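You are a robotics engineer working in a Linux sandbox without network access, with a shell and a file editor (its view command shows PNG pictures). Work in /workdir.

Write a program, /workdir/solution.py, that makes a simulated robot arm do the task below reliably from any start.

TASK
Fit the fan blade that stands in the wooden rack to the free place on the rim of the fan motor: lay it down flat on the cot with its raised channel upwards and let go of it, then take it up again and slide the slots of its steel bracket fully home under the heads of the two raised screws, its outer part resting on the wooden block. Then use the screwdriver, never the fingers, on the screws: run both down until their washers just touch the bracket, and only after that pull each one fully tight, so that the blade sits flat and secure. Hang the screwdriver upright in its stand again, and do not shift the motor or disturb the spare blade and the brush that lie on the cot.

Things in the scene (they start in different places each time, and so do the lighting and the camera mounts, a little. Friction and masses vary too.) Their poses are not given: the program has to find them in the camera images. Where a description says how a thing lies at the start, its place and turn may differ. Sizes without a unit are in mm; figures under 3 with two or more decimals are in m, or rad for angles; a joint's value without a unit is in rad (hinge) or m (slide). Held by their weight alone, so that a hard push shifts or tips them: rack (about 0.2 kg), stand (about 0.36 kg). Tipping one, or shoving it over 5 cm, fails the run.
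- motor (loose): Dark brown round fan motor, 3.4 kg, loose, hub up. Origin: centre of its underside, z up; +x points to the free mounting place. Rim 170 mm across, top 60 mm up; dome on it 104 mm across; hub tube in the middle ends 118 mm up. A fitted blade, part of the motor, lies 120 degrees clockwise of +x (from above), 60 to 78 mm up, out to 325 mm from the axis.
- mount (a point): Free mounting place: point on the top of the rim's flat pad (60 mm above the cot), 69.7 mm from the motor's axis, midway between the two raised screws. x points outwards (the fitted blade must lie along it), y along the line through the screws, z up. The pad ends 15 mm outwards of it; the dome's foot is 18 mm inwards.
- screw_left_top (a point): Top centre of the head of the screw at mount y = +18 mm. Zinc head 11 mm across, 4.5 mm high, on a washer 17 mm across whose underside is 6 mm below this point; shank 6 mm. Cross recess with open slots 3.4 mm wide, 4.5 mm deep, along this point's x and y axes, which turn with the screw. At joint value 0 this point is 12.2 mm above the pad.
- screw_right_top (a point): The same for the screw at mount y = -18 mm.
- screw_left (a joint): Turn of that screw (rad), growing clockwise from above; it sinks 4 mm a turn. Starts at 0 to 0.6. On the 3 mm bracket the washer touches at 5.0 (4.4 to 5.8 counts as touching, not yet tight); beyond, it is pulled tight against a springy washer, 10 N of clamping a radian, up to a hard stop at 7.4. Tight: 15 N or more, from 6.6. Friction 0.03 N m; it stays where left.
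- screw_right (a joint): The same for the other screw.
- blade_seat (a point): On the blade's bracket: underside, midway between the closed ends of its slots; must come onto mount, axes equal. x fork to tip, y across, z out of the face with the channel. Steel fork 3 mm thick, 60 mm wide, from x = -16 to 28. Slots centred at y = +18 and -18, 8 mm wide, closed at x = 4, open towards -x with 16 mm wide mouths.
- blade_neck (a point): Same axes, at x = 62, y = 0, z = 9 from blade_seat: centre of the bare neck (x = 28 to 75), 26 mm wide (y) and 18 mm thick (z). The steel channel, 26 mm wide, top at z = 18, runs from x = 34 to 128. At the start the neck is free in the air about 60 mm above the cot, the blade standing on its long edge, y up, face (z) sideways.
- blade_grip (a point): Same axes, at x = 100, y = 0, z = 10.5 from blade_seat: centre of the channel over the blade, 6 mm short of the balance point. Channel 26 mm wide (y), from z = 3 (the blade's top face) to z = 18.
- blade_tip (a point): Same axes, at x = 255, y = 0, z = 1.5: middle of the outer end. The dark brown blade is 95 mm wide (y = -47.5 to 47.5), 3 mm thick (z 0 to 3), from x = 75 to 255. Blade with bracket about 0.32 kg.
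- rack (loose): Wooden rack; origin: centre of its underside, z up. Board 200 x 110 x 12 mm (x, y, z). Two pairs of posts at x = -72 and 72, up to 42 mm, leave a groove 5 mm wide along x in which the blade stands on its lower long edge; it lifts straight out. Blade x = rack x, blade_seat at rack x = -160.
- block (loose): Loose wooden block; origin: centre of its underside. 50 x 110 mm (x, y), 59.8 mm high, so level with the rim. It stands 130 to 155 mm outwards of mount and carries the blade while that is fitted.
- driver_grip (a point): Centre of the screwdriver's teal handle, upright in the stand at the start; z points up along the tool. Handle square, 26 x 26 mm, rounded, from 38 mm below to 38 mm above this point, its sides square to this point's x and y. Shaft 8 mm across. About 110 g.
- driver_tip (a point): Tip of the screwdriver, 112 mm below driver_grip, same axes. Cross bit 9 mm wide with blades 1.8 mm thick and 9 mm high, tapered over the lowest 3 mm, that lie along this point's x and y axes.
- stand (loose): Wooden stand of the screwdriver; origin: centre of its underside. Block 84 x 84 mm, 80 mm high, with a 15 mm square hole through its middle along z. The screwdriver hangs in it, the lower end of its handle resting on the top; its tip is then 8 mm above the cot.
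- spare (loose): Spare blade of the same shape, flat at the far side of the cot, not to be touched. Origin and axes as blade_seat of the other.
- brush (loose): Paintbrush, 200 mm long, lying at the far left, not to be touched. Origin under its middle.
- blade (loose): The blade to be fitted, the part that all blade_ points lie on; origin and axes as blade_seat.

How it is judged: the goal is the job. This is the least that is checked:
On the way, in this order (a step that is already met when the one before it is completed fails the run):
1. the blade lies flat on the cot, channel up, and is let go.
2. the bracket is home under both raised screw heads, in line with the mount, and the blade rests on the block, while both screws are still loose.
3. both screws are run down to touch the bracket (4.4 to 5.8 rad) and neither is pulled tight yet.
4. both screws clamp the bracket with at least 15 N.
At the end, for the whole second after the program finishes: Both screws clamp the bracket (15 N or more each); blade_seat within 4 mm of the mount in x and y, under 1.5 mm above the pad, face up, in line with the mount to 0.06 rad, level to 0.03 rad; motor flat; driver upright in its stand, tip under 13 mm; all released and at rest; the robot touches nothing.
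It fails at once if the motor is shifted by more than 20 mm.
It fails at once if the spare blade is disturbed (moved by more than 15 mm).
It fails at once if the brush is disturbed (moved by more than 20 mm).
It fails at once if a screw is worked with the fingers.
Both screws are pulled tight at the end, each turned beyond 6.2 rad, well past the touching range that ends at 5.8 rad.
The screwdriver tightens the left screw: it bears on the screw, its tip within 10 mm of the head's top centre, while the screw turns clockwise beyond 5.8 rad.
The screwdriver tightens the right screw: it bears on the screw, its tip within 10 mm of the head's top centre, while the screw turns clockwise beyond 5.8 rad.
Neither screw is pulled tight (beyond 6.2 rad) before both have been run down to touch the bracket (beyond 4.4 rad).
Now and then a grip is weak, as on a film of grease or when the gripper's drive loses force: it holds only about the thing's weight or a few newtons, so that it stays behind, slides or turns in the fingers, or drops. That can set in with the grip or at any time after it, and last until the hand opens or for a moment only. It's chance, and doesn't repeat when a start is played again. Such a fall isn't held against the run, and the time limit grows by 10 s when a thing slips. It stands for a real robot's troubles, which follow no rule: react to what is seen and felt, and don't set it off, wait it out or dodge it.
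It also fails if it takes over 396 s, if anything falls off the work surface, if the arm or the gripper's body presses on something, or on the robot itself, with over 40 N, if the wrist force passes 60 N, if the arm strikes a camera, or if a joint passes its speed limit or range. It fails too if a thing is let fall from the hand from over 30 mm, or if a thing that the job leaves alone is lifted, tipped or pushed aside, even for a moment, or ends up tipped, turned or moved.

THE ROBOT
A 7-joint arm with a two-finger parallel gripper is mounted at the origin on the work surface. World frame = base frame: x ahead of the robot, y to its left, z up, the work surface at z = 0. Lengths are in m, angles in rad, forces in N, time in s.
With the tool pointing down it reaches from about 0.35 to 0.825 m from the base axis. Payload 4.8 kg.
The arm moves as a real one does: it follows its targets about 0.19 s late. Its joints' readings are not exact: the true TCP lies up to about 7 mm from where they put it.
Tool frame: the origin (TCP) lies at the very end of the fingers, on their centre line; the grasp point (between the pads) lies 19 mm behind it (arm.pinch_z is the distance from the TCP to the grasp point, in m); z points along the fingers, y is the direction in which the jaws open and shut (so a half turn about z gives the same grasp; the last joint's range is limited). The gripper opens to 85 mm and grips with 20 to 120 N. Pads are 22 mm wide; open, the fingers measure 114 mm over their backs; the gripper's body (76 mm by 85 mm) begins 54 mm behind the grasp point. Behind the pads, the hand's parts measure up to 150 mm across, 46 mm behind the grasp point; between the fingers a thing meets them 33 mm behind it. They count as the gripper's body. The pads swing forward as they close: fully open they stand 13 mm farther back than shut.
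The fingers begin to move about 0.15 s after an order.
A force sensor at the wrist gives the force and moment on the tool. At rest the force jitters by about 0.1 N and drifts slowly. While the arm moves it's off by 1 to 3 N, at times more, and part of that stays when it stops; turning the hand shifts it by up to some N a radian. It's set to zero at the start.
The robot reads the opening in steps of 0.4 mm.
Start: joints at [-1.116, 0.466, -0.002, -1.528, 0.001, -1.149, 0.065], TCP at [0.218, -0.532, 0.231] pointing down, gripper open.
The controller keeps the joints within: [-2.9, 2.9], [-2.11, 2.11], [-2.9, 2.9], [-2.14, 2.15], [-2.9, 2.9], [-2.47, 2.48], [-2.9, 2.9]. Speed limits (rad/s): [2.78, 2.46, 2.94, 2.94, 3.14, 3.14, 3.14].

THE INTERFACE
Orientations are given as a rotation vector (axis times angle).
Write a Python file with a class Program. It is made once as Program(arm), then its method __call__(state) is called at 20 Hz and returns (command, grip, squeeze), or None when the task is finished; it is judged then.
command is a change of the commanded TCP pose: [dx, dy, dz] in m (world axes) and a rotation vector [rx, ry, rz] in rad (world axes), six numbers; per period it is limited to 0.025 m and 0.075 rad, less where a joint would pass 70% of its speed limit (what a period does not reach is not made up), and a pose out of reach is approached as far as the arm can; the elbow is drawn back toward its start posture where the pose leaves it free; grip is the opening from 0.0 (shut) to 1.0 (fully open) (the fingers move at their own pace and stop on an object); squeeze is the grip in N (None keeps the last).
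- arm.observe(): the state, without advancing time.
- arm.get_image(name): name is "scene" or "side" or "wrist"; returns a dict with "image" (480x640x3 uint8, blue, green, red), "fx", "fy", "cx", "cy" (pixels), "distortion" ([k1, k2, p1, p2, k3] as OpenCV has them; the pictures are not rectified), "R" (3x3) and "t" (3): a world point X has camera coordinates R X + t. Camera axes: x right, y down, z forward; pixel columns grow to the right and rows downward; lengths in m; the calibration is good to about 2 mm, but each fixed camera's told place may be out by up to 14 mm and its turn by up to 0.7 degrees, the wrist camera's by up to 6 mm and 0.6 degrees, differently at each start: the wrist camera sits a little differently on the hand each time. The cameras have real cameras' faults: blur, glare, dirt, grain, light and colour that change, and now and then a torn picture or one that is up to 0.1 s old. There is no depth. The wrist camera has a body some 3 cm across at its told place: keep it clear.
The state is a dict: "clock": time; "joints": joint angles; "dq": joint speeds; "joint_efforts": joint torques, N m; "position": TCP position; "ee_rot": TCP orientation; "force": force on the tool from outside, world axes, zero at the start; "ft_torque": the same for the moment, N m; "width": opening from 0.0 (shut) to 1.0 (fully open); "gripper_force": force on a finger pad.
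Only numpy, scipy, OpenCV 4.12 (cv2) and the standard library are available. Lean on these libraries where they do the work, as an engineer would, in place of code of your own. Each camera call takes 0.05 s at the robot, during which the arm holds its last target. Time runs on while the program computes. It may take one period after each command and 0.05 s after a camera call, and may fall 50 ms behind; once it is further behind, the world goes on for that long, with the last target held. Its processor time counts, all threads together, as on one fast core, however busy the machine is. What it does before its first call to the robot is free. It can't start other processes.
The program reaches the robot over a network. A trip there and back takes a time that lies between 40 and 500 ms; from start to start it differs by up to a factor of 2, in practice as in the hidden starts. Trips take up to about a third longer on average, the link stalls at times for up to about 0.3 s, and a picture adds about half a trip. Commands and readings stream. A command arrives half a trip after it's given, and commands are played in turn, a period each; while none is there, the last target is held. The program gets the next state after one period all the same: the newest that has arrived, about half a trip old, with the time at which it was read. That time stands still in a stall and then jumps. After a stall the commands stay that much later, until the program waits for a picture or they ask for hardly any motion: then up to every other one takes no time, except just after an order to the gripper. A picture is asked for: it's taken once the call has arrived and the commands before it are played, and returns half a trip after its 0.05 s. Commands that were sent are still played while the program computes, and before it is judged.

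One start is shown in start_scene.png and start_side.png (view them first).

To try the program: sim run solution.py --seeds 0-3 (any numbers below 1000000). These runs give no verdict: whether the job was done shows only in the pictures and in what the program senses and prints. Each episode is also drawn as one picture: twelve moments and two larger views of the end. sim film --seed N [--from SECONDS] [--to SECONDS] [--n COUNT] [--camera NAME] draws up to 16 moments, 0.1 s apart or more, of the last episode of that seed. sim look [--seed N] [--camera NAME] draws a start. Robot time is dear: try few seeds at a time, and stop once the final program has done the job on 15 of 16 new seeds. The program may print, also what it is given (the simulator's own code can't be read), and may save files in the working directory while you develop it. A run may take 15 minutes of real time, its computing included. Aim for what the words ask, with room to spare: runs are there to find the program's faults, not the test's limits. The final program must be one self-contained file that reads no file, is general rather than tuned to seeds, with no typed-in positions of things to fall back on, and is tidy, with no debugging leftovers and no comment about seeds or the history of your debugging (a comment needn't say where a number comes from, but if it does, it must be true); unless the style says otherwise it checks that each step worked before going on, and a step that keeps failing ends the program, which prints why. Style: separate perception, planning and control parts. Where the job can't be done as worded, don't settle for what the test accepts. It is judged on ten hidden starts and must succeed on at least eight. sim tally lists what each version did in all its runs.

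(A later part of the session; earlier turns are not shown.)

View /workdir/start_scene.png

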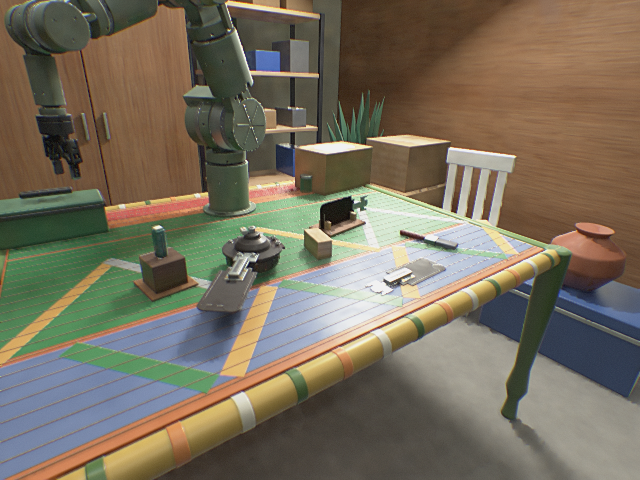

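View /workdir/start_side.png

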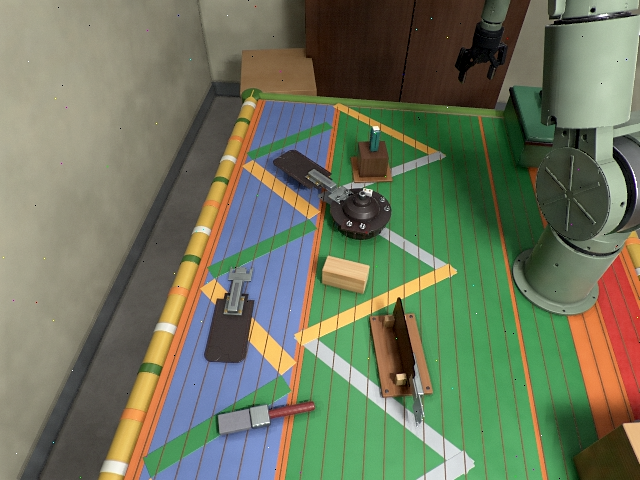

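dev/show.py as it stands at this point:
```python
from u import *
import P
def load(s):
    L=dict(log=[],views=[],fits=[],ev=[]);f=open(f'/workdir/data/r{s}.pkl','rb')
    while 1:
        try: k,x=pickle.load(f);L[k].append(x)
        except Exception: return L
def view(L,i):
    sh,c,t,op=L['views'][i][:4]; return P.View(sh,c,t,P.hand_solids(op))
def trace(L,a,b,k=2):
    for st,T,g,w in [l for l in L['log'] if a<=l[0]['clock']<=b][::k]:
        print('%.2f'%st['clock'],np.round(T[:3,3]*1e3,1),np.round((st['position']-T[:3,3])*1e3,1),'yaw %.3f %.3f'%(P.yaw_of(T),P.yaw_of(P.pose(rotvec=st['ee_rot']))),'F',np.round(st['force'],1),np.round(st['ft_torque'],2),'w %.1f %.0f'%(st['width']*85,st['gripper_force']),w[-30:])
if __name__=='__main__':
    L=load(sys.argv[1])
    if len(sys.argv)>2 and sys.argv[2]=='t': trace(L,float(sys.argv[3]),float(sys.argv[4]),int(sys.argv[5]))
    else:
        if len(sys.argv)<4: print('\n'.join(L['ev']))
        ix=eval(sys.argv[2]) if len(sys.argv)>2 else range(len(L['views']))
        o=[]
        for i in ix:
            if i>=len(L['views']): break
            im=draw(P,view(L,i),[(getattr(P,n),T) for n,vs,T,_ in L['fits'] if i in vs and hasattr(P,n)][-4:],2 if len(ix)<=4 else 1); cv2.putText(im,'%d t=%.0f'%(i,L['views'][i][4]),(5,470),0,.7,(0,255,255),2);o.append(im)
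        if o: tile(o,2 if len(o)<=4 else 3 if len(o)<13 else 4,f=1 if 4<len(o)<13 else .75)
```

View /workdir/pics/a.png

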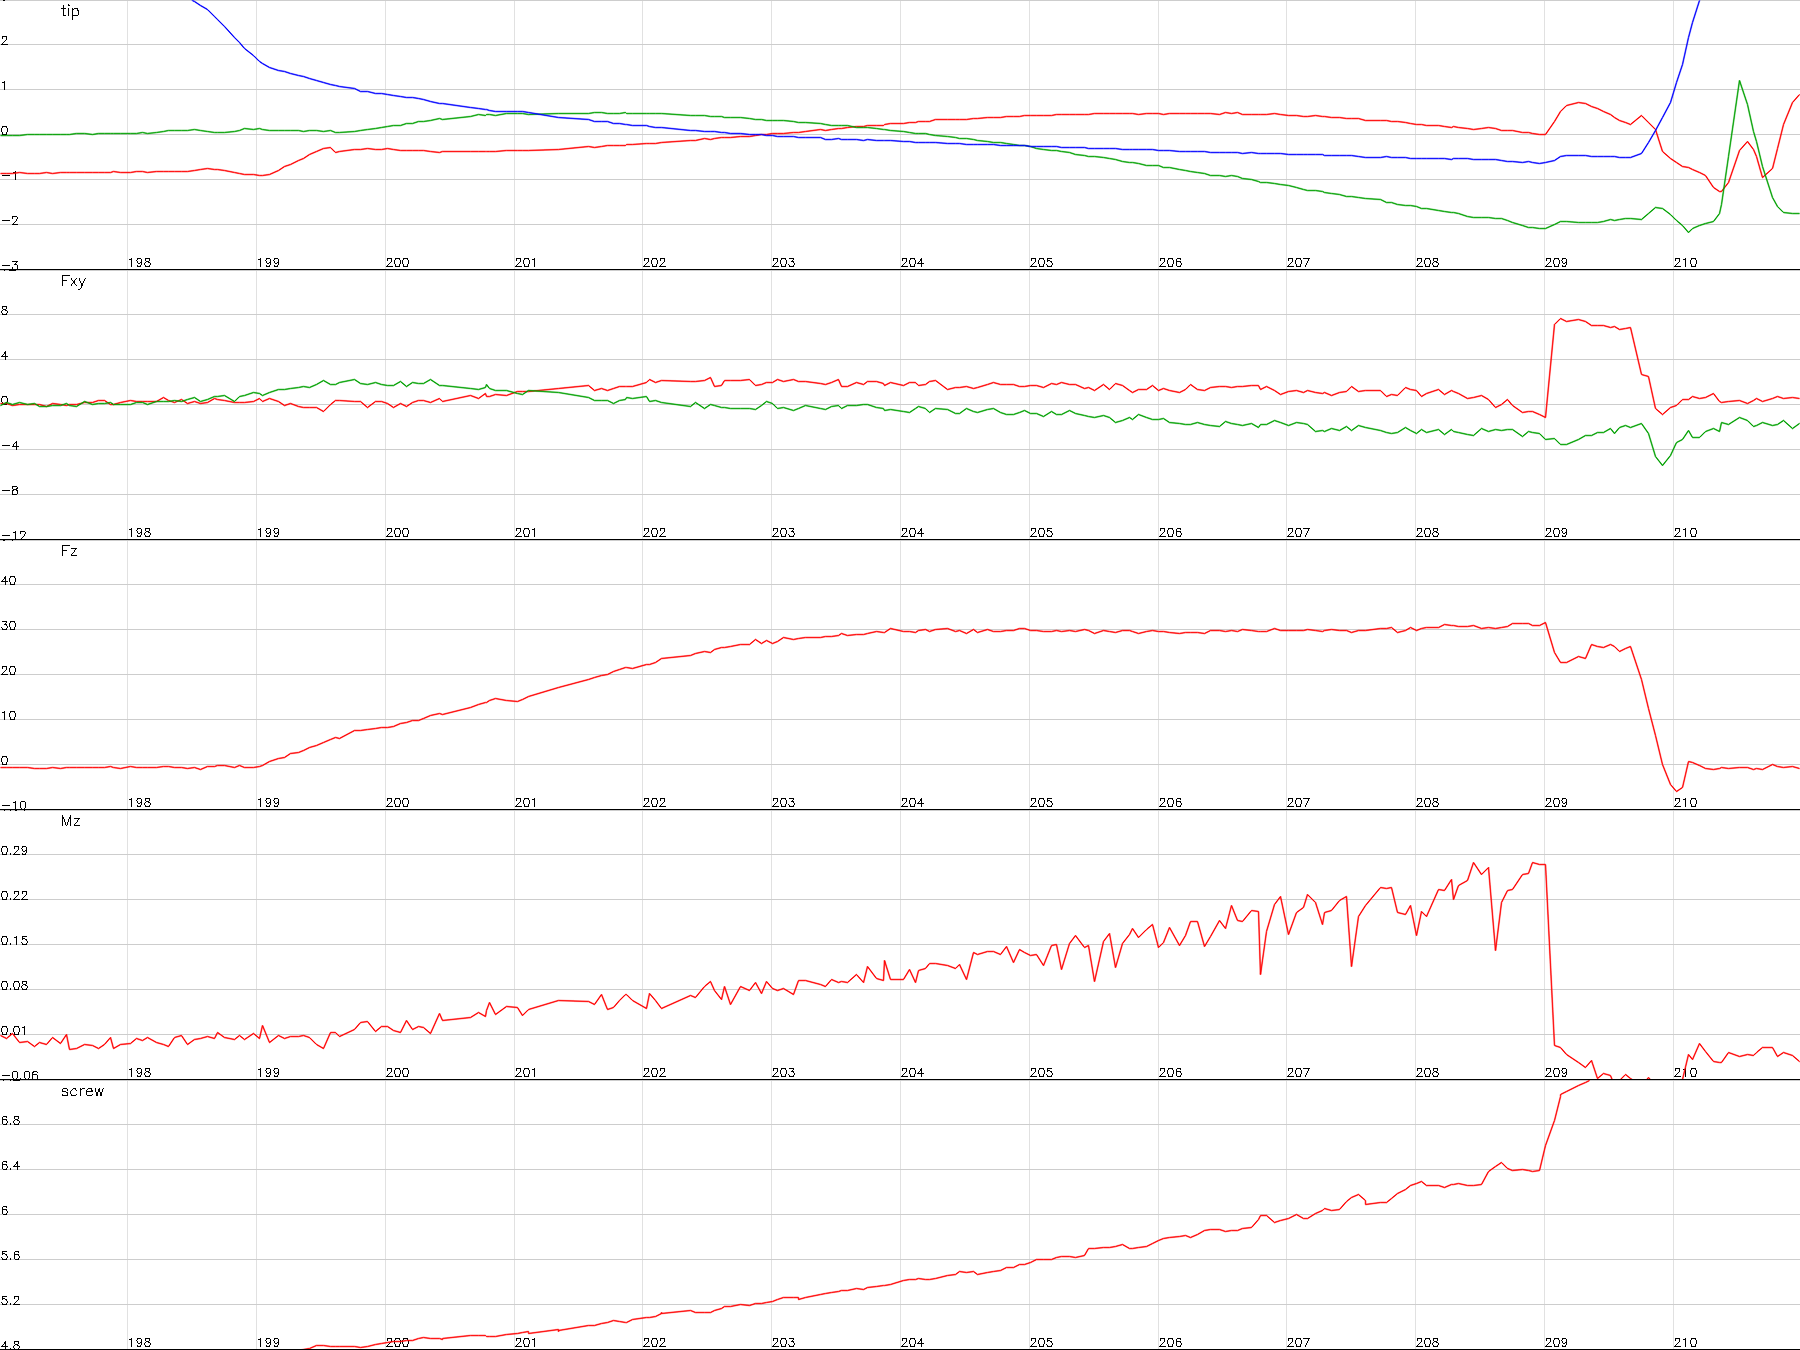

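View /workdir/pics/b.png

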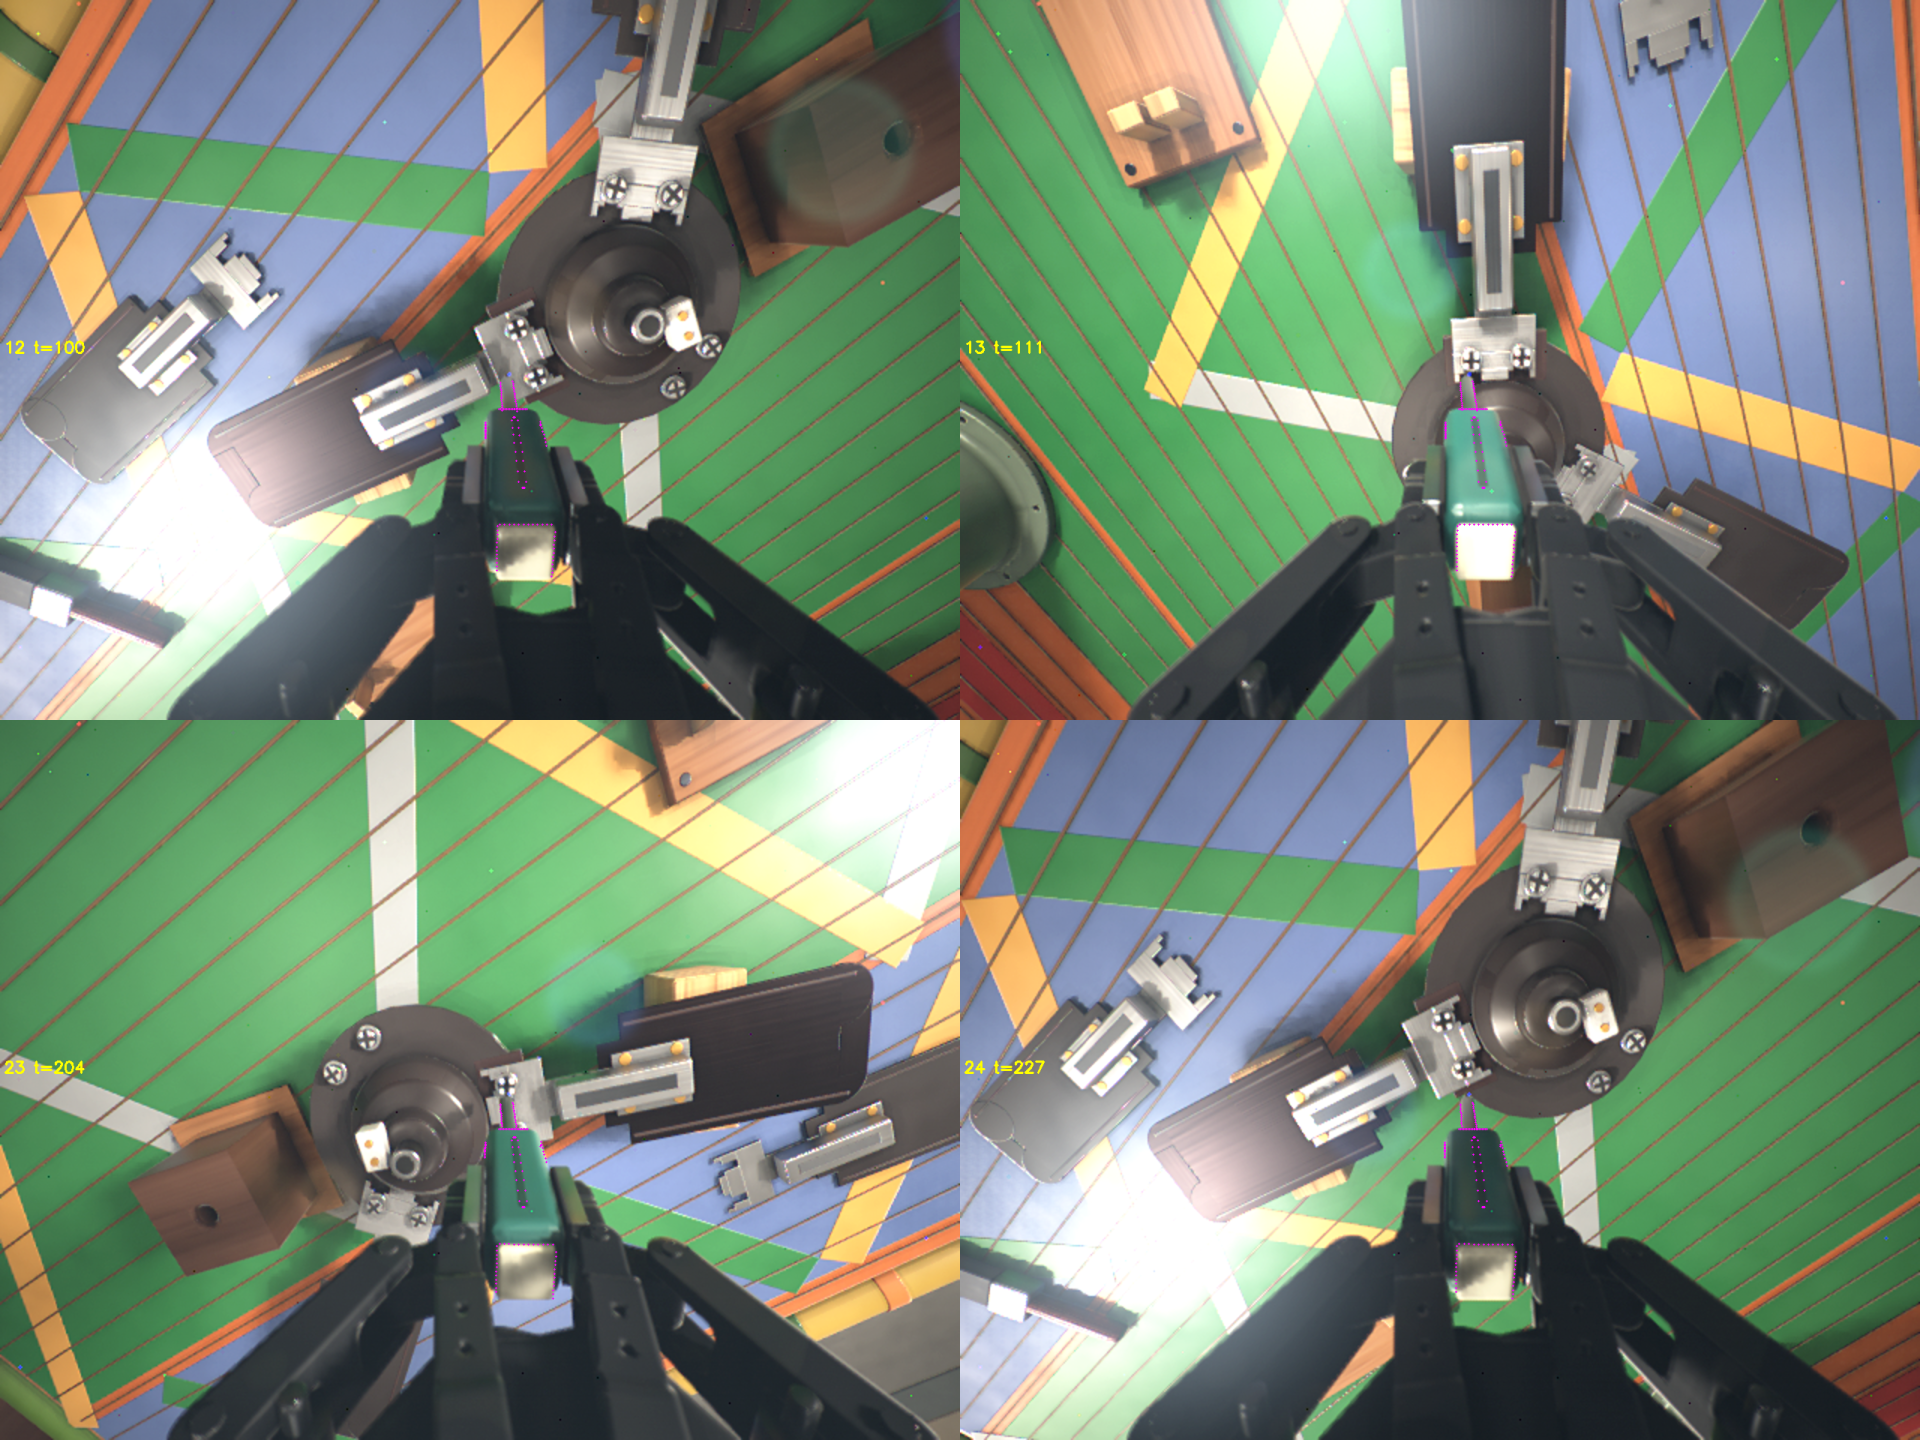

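```bash
cd /workdir/dev; cat > hd.py <<'E'
from show import *
np.set_printoptions(precision=2)
for s in ('e2','e1','c0','b3'):
    L=load(s);ix=sorted({v[0] for n,v,T,_ in L['fits'] if n=='DRIVER'});print(s)
    h=P.pointing_down((0.0003,0,-.004),0)
    for i in ix[:9]:
        v=view(L,i);g=v.tool@P.inv(h);o=[]
        for sp,re in (([.0005,.0002,.0005,.002,.006,.02],4),([.0005,.0002,.001,.002,.012,.02],6),([.002,.0002,.004,.002,.06,.02],16)):
            f=P.refine(P.DRIVER,[v],g,sp,re,(0,0,.013));o.append('%.2f %s %s'%(f.support,P.origin(P.inv(v.tool)@f.pose@P.TIP_ON_DRIVER)*1e3,np.round(v.project(P.apply(f.pose,[(0,0,-.112),(0,0,.04)]))[:,1],1)))
        print(i,' | '.join(o))
print(P.inv(v.tool)@v.camera)
o=[]
for s in ('e2','e1','c0','b3'):
    L=load(s);ix=sorted({v[0] for n,v,T,_ in L['fits'] if n=='DRIVER'})
    for i in ix[:4]:
        v=view(L,i);T=[T for n,vv,T,_ in L['fits'] if n=='DRIVER' and vv[0]==i][-1];u=v.project(P.origin(T@P.TIP_ON_DRIVER))
        im=cv2.resize(cv2.getRectSubPix(v.image.clip(0,255).astype('u1'),(50,50),tuple(u)),None,fx=7,fy=7,interpolation=cv2.INTER_CUBIC);cv2.circle(im,(175,175),2,(255,0,255),-1);o.append(im)
tile(o,4)
E
python3 hd.py
```

View /workdir/pics/a.png

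```text
e2
12 0.67 [ -0.99  -0.15 107.67] [251.3 369. ] | 0.68 [ -0.99  -0.16 107.23] [251.5 369.2] | 0.68 [ -1.06  -0.11 108.55] [251.1 369.1]
13 0.82 [ -0.77  -0.12 107.81] [251.1 368.6] | 0.81 [ -0.73  -0.12 107.59] [251.1 368.7] | 0.84 [ -1.01  -0.07 109.19] [250.8 368.4]
14 0.64 [ -1.    -0.02 107.76] [251.3 368.8] | 0.66 [ -0.53  -0.05 107.11] [251.1 370. ] | 0.70 [ -0.4   -0.01 108.46] [250.5 370.1]
15 0.69 [ -0.93  -0.12 107.83] [251.2 368.5] | 0.69 [ -0.97  -0.13 107.59] [251.3 368.6] | 0.73 [ -1.15  -0.08 109.48] [250.8 368.2]
16 0.48 [ -0.77   0.1  107.61] [251.1 369.3] | 0.50 [ -0.39   0.08 107.  ] [251. 370.] | 0.58 [ -0.33   0.14 110.14] [249.8 369.5]
18 0.86 [ -0.89  -0.17 107.84] [251.2 368.6] | 0.85 [ -0.92  -0.17 107.62] [251.3 368.7] | 0.88 [ -1.05  -0.12 109.2 ] [250.9 368.3]
19 0.68 [ -1.15  -0.08 107.84] [251.4 368.4] | 0.70 [ -0.56  -0.1  107.04] [251.1 370. ] | 0.73 [ -0.32  -0.06 108.18] [250.5 370.2]
20 0.74 [ -0.94  -0.16 107.82] [251.2 368.5] | 0.74 [ -0.99  -0.16 107.55] [251.4 368.7] | 0.78 [ -1.15  -0.11 109.64] [250.8 368.2]
21 0.69 [ -0.97   0.09 107.69] [251.3 369.1] | 0.69 [ -0.8    0.08 107.19] [251.3 369.6] | 0.77 [ -0.77   0.14 109.87] [250.3 369.2]
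e1
12 0.75 [ -0.83  -0.15 107.67] [249.3 366.5] | 0.75 [ -0.79  -0.15 107.25] [249.4 366.8] | 0.76 [ -0.91  -0.14 107.86] [249.3 366.7]
13 0.80 [ -0.72  -0.04 107.63] [249.2 366.6] | 0.81 [ -0.62  -0.05 107.22] [249.2 366.9] | 0.81 [ -0.66  -0.05 107.31] [249.2 367. ]
14 0.84 [ -0.83  -0.06 107.68] [249.2 366.6] | 0.84 [ -0.75  -0.06 107.31] [249.3 366.9] | 0.86 [ -0.84  -0.05 108.28] [249.  366.7]
15 0.79 [ -0.68  -0.05 107.64] [249.1 366.5] | 0.80 [ -0.56  -0.06 107.24] [249.1 366.8] | 0.80 [ -0.59  -0.06 107.36] [249.1 366.9]
16 0.76 [ -0.75  -0.06 107.68] [249.2 366.5] | 0.76 [ -0.63  -0.07 107.29] [249.2 366.8] | 0.77 [ -0.66  -0.06 107.73] [249.1 366.8]
18 0.76 [ -0.97   0.01 107.74] [249.4 366.4] | 0.76 [ -1.01   0.01 107.4 ] [249.5 366.6] | 0.78 [ -1.19   0.03 108.29] [249.4 366.4]
19 0.84 [ -0.79  -0.06 107.68] [249.2 366.6] | 0.84 [ -0.65  -0.07 107.28] [249.2 366.9] | 0.86 [ -0.67  -0.06 108.25] [248.9 366.8]
20 0.79 [ -0.71  -0.07 107.67] [249.1 366.5] | 0.80 [ -0.59  -0.08 107.29] [249.1 366.8] | 0.80 [ -0.61  -0.07 107.73] [249.  366.9]
21 0.83 [ -0.84  -0.1  107.73] [249.2 366.3] | 0.82 [ -0.84  -0.11 107.39] [249.4 366.5] | 0.82 [ -0.95  -0.09 107.7 ] [249.4 366.5]
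c0
12 0.60 [ -0.99  -0.1  107.92] [250.6 368.9] | 0.60 [ -1.11  -0.1  107.78] [250.8 368.9] | 0.62 [ -1.27  -0.04 108.89] [250.5 368.6]
13 0.63 [ -0.86  -0.24 108.12] [250.4 367.6] | 0.65 [ -1.41  -0.24 108.13] [250.9 367.5] | 0.65 [ -1.88  -0.22 108.26] [251.4 367.4]
14 0.75 [ -0.67  -0.37 107.79] [250.3 368.9] | 0.76 [ -0.66  -0.39 107.54] [250.4 369.1] | 0.76 [ -0.71  -0.38 107.5 ] [250.4 369.2]
15 0.73 [ -0.81  -0.29 108.13] [250.3 367.4] | 0.74 [ -1.16  -0.28 108.16] [250.7 367.3] | 0.74 [ -1.41  -0.26 108.03] [251.  367.2]
16 0.68 [ -0.47  -0.28 107.78] [250.1 369.1] | 0.68 [ -0.23  -0.34 107.54] [249.9 369.3] | 0.68 [ -0.28  -0.27 107.84] [249.9 369.4]
17 0.63 [ -1.08  -0.29 108.07] [250.6 367.9] | 0.64 [ -1.57  -0.28 108.01] [251.2 367.7] | 0.65 [ -1.96  -0.27 108.08] [251.5 367.6]
18 0.65 [ -0.78  -0.09 107.95] [250.4 368.8] | 0.65 [ -0.82  -0.1  107.87] [250.4 368.8] | 0.69 [ -0.97  -0.02 109.68] [249.9 368.3]
19 0.75 [ -0.85  -0.3  108.08] [250.4 367.7] | 0.75 [ -1.17  -0.29 108.06] [250.7 367.6] | 0.75 [ -1.42  -0.27 108.07] [251.  367.5]
20 0.62 [ -0.97  -0.06 107.98] [250.5 368.8] | 0.62 [ -1.11  -0.07 107.9 ] [250.7 368.8] | 0.68 [ -1.34   0.01 109.79] [250.3 368.3]
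b3
12 0.75 [  0.03   0.17 107.79] [246.  362.9] | 0.78 [  0.59   0.14 107.49] [245.6 363.6] | 0.79 [  0.87   0.17 108.05] [245.1 363.8]
13 0.85 [  0.11  -0.1  107.83] [245.9 362.3] | 0.86 [  0.32  -0.12 107.73] [245.8 362.5] | 0.86 [  0.45  -0.14 107.34] [245.8 362.6]
14 0.83 [ -0.1   -0.11 107.81] [246.2 362.5] | 0.83 [  0.06  -0.12 107.65] [246.1 362.6] | 0.84 [  0.14  -0.13 107.24] [246.1 362.8]
15 0.79 [  0.12  -0.07 107.81] [245.9 362.3] | 0.79 [  0.34  -0.08 107.68] [245.8 362.5] | 0.80 [  0.47  -0.11 107.07] [245.8 362.7]
16 0.84 [  0.1   -0.15 107.87] [245.9 362.3] | 0.85 [  0.32  -0.16 107.81] [245.7 362.5] | 0.85 [  0.44  -0.17 107.79] [245.6 362.5]
17 0.78 [  0.22   0.02 107.77] [245.9 362.6] | 0.80 [  0.58   0.   107.6 ] [245.5 362.9] | 0.80 [  0.77  -0.02 107.29] [245.4 363.1]
18 0.81 [ -0.51   0.01 107.97] [246.5 362. ] | 0.81 [ -0.59   0.01 107.91] [246.6 362. ] | 0.81 [ -0.65   0.02 107.85] [246.7 362. ]
19 0.80 [ -0.45  -0.09 107.9 ] [246.5 362.1] | 0.80 [ -0.48  -0.09 107.77] [246.6 362.2] | 0.80 [ -0.5   -0.11 107.26] [246.8 362.3]
20 0.74 [ -0.49  -0.05 107.86] [246.6 362.8] | 0.74 [ -0.41  -0.06 107.73] [246.5 362.9] | 0.75 [ -0.46  -0.06 108.48] [246.3 362.7]
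[[-0.   -0.95 -0.31  0.08]
 [ 1.   -0.    0.   -0.01]
 [-0.   -0.31  0.95 -0.14]
 [ 0.    0.    0.    1.  ]]
```

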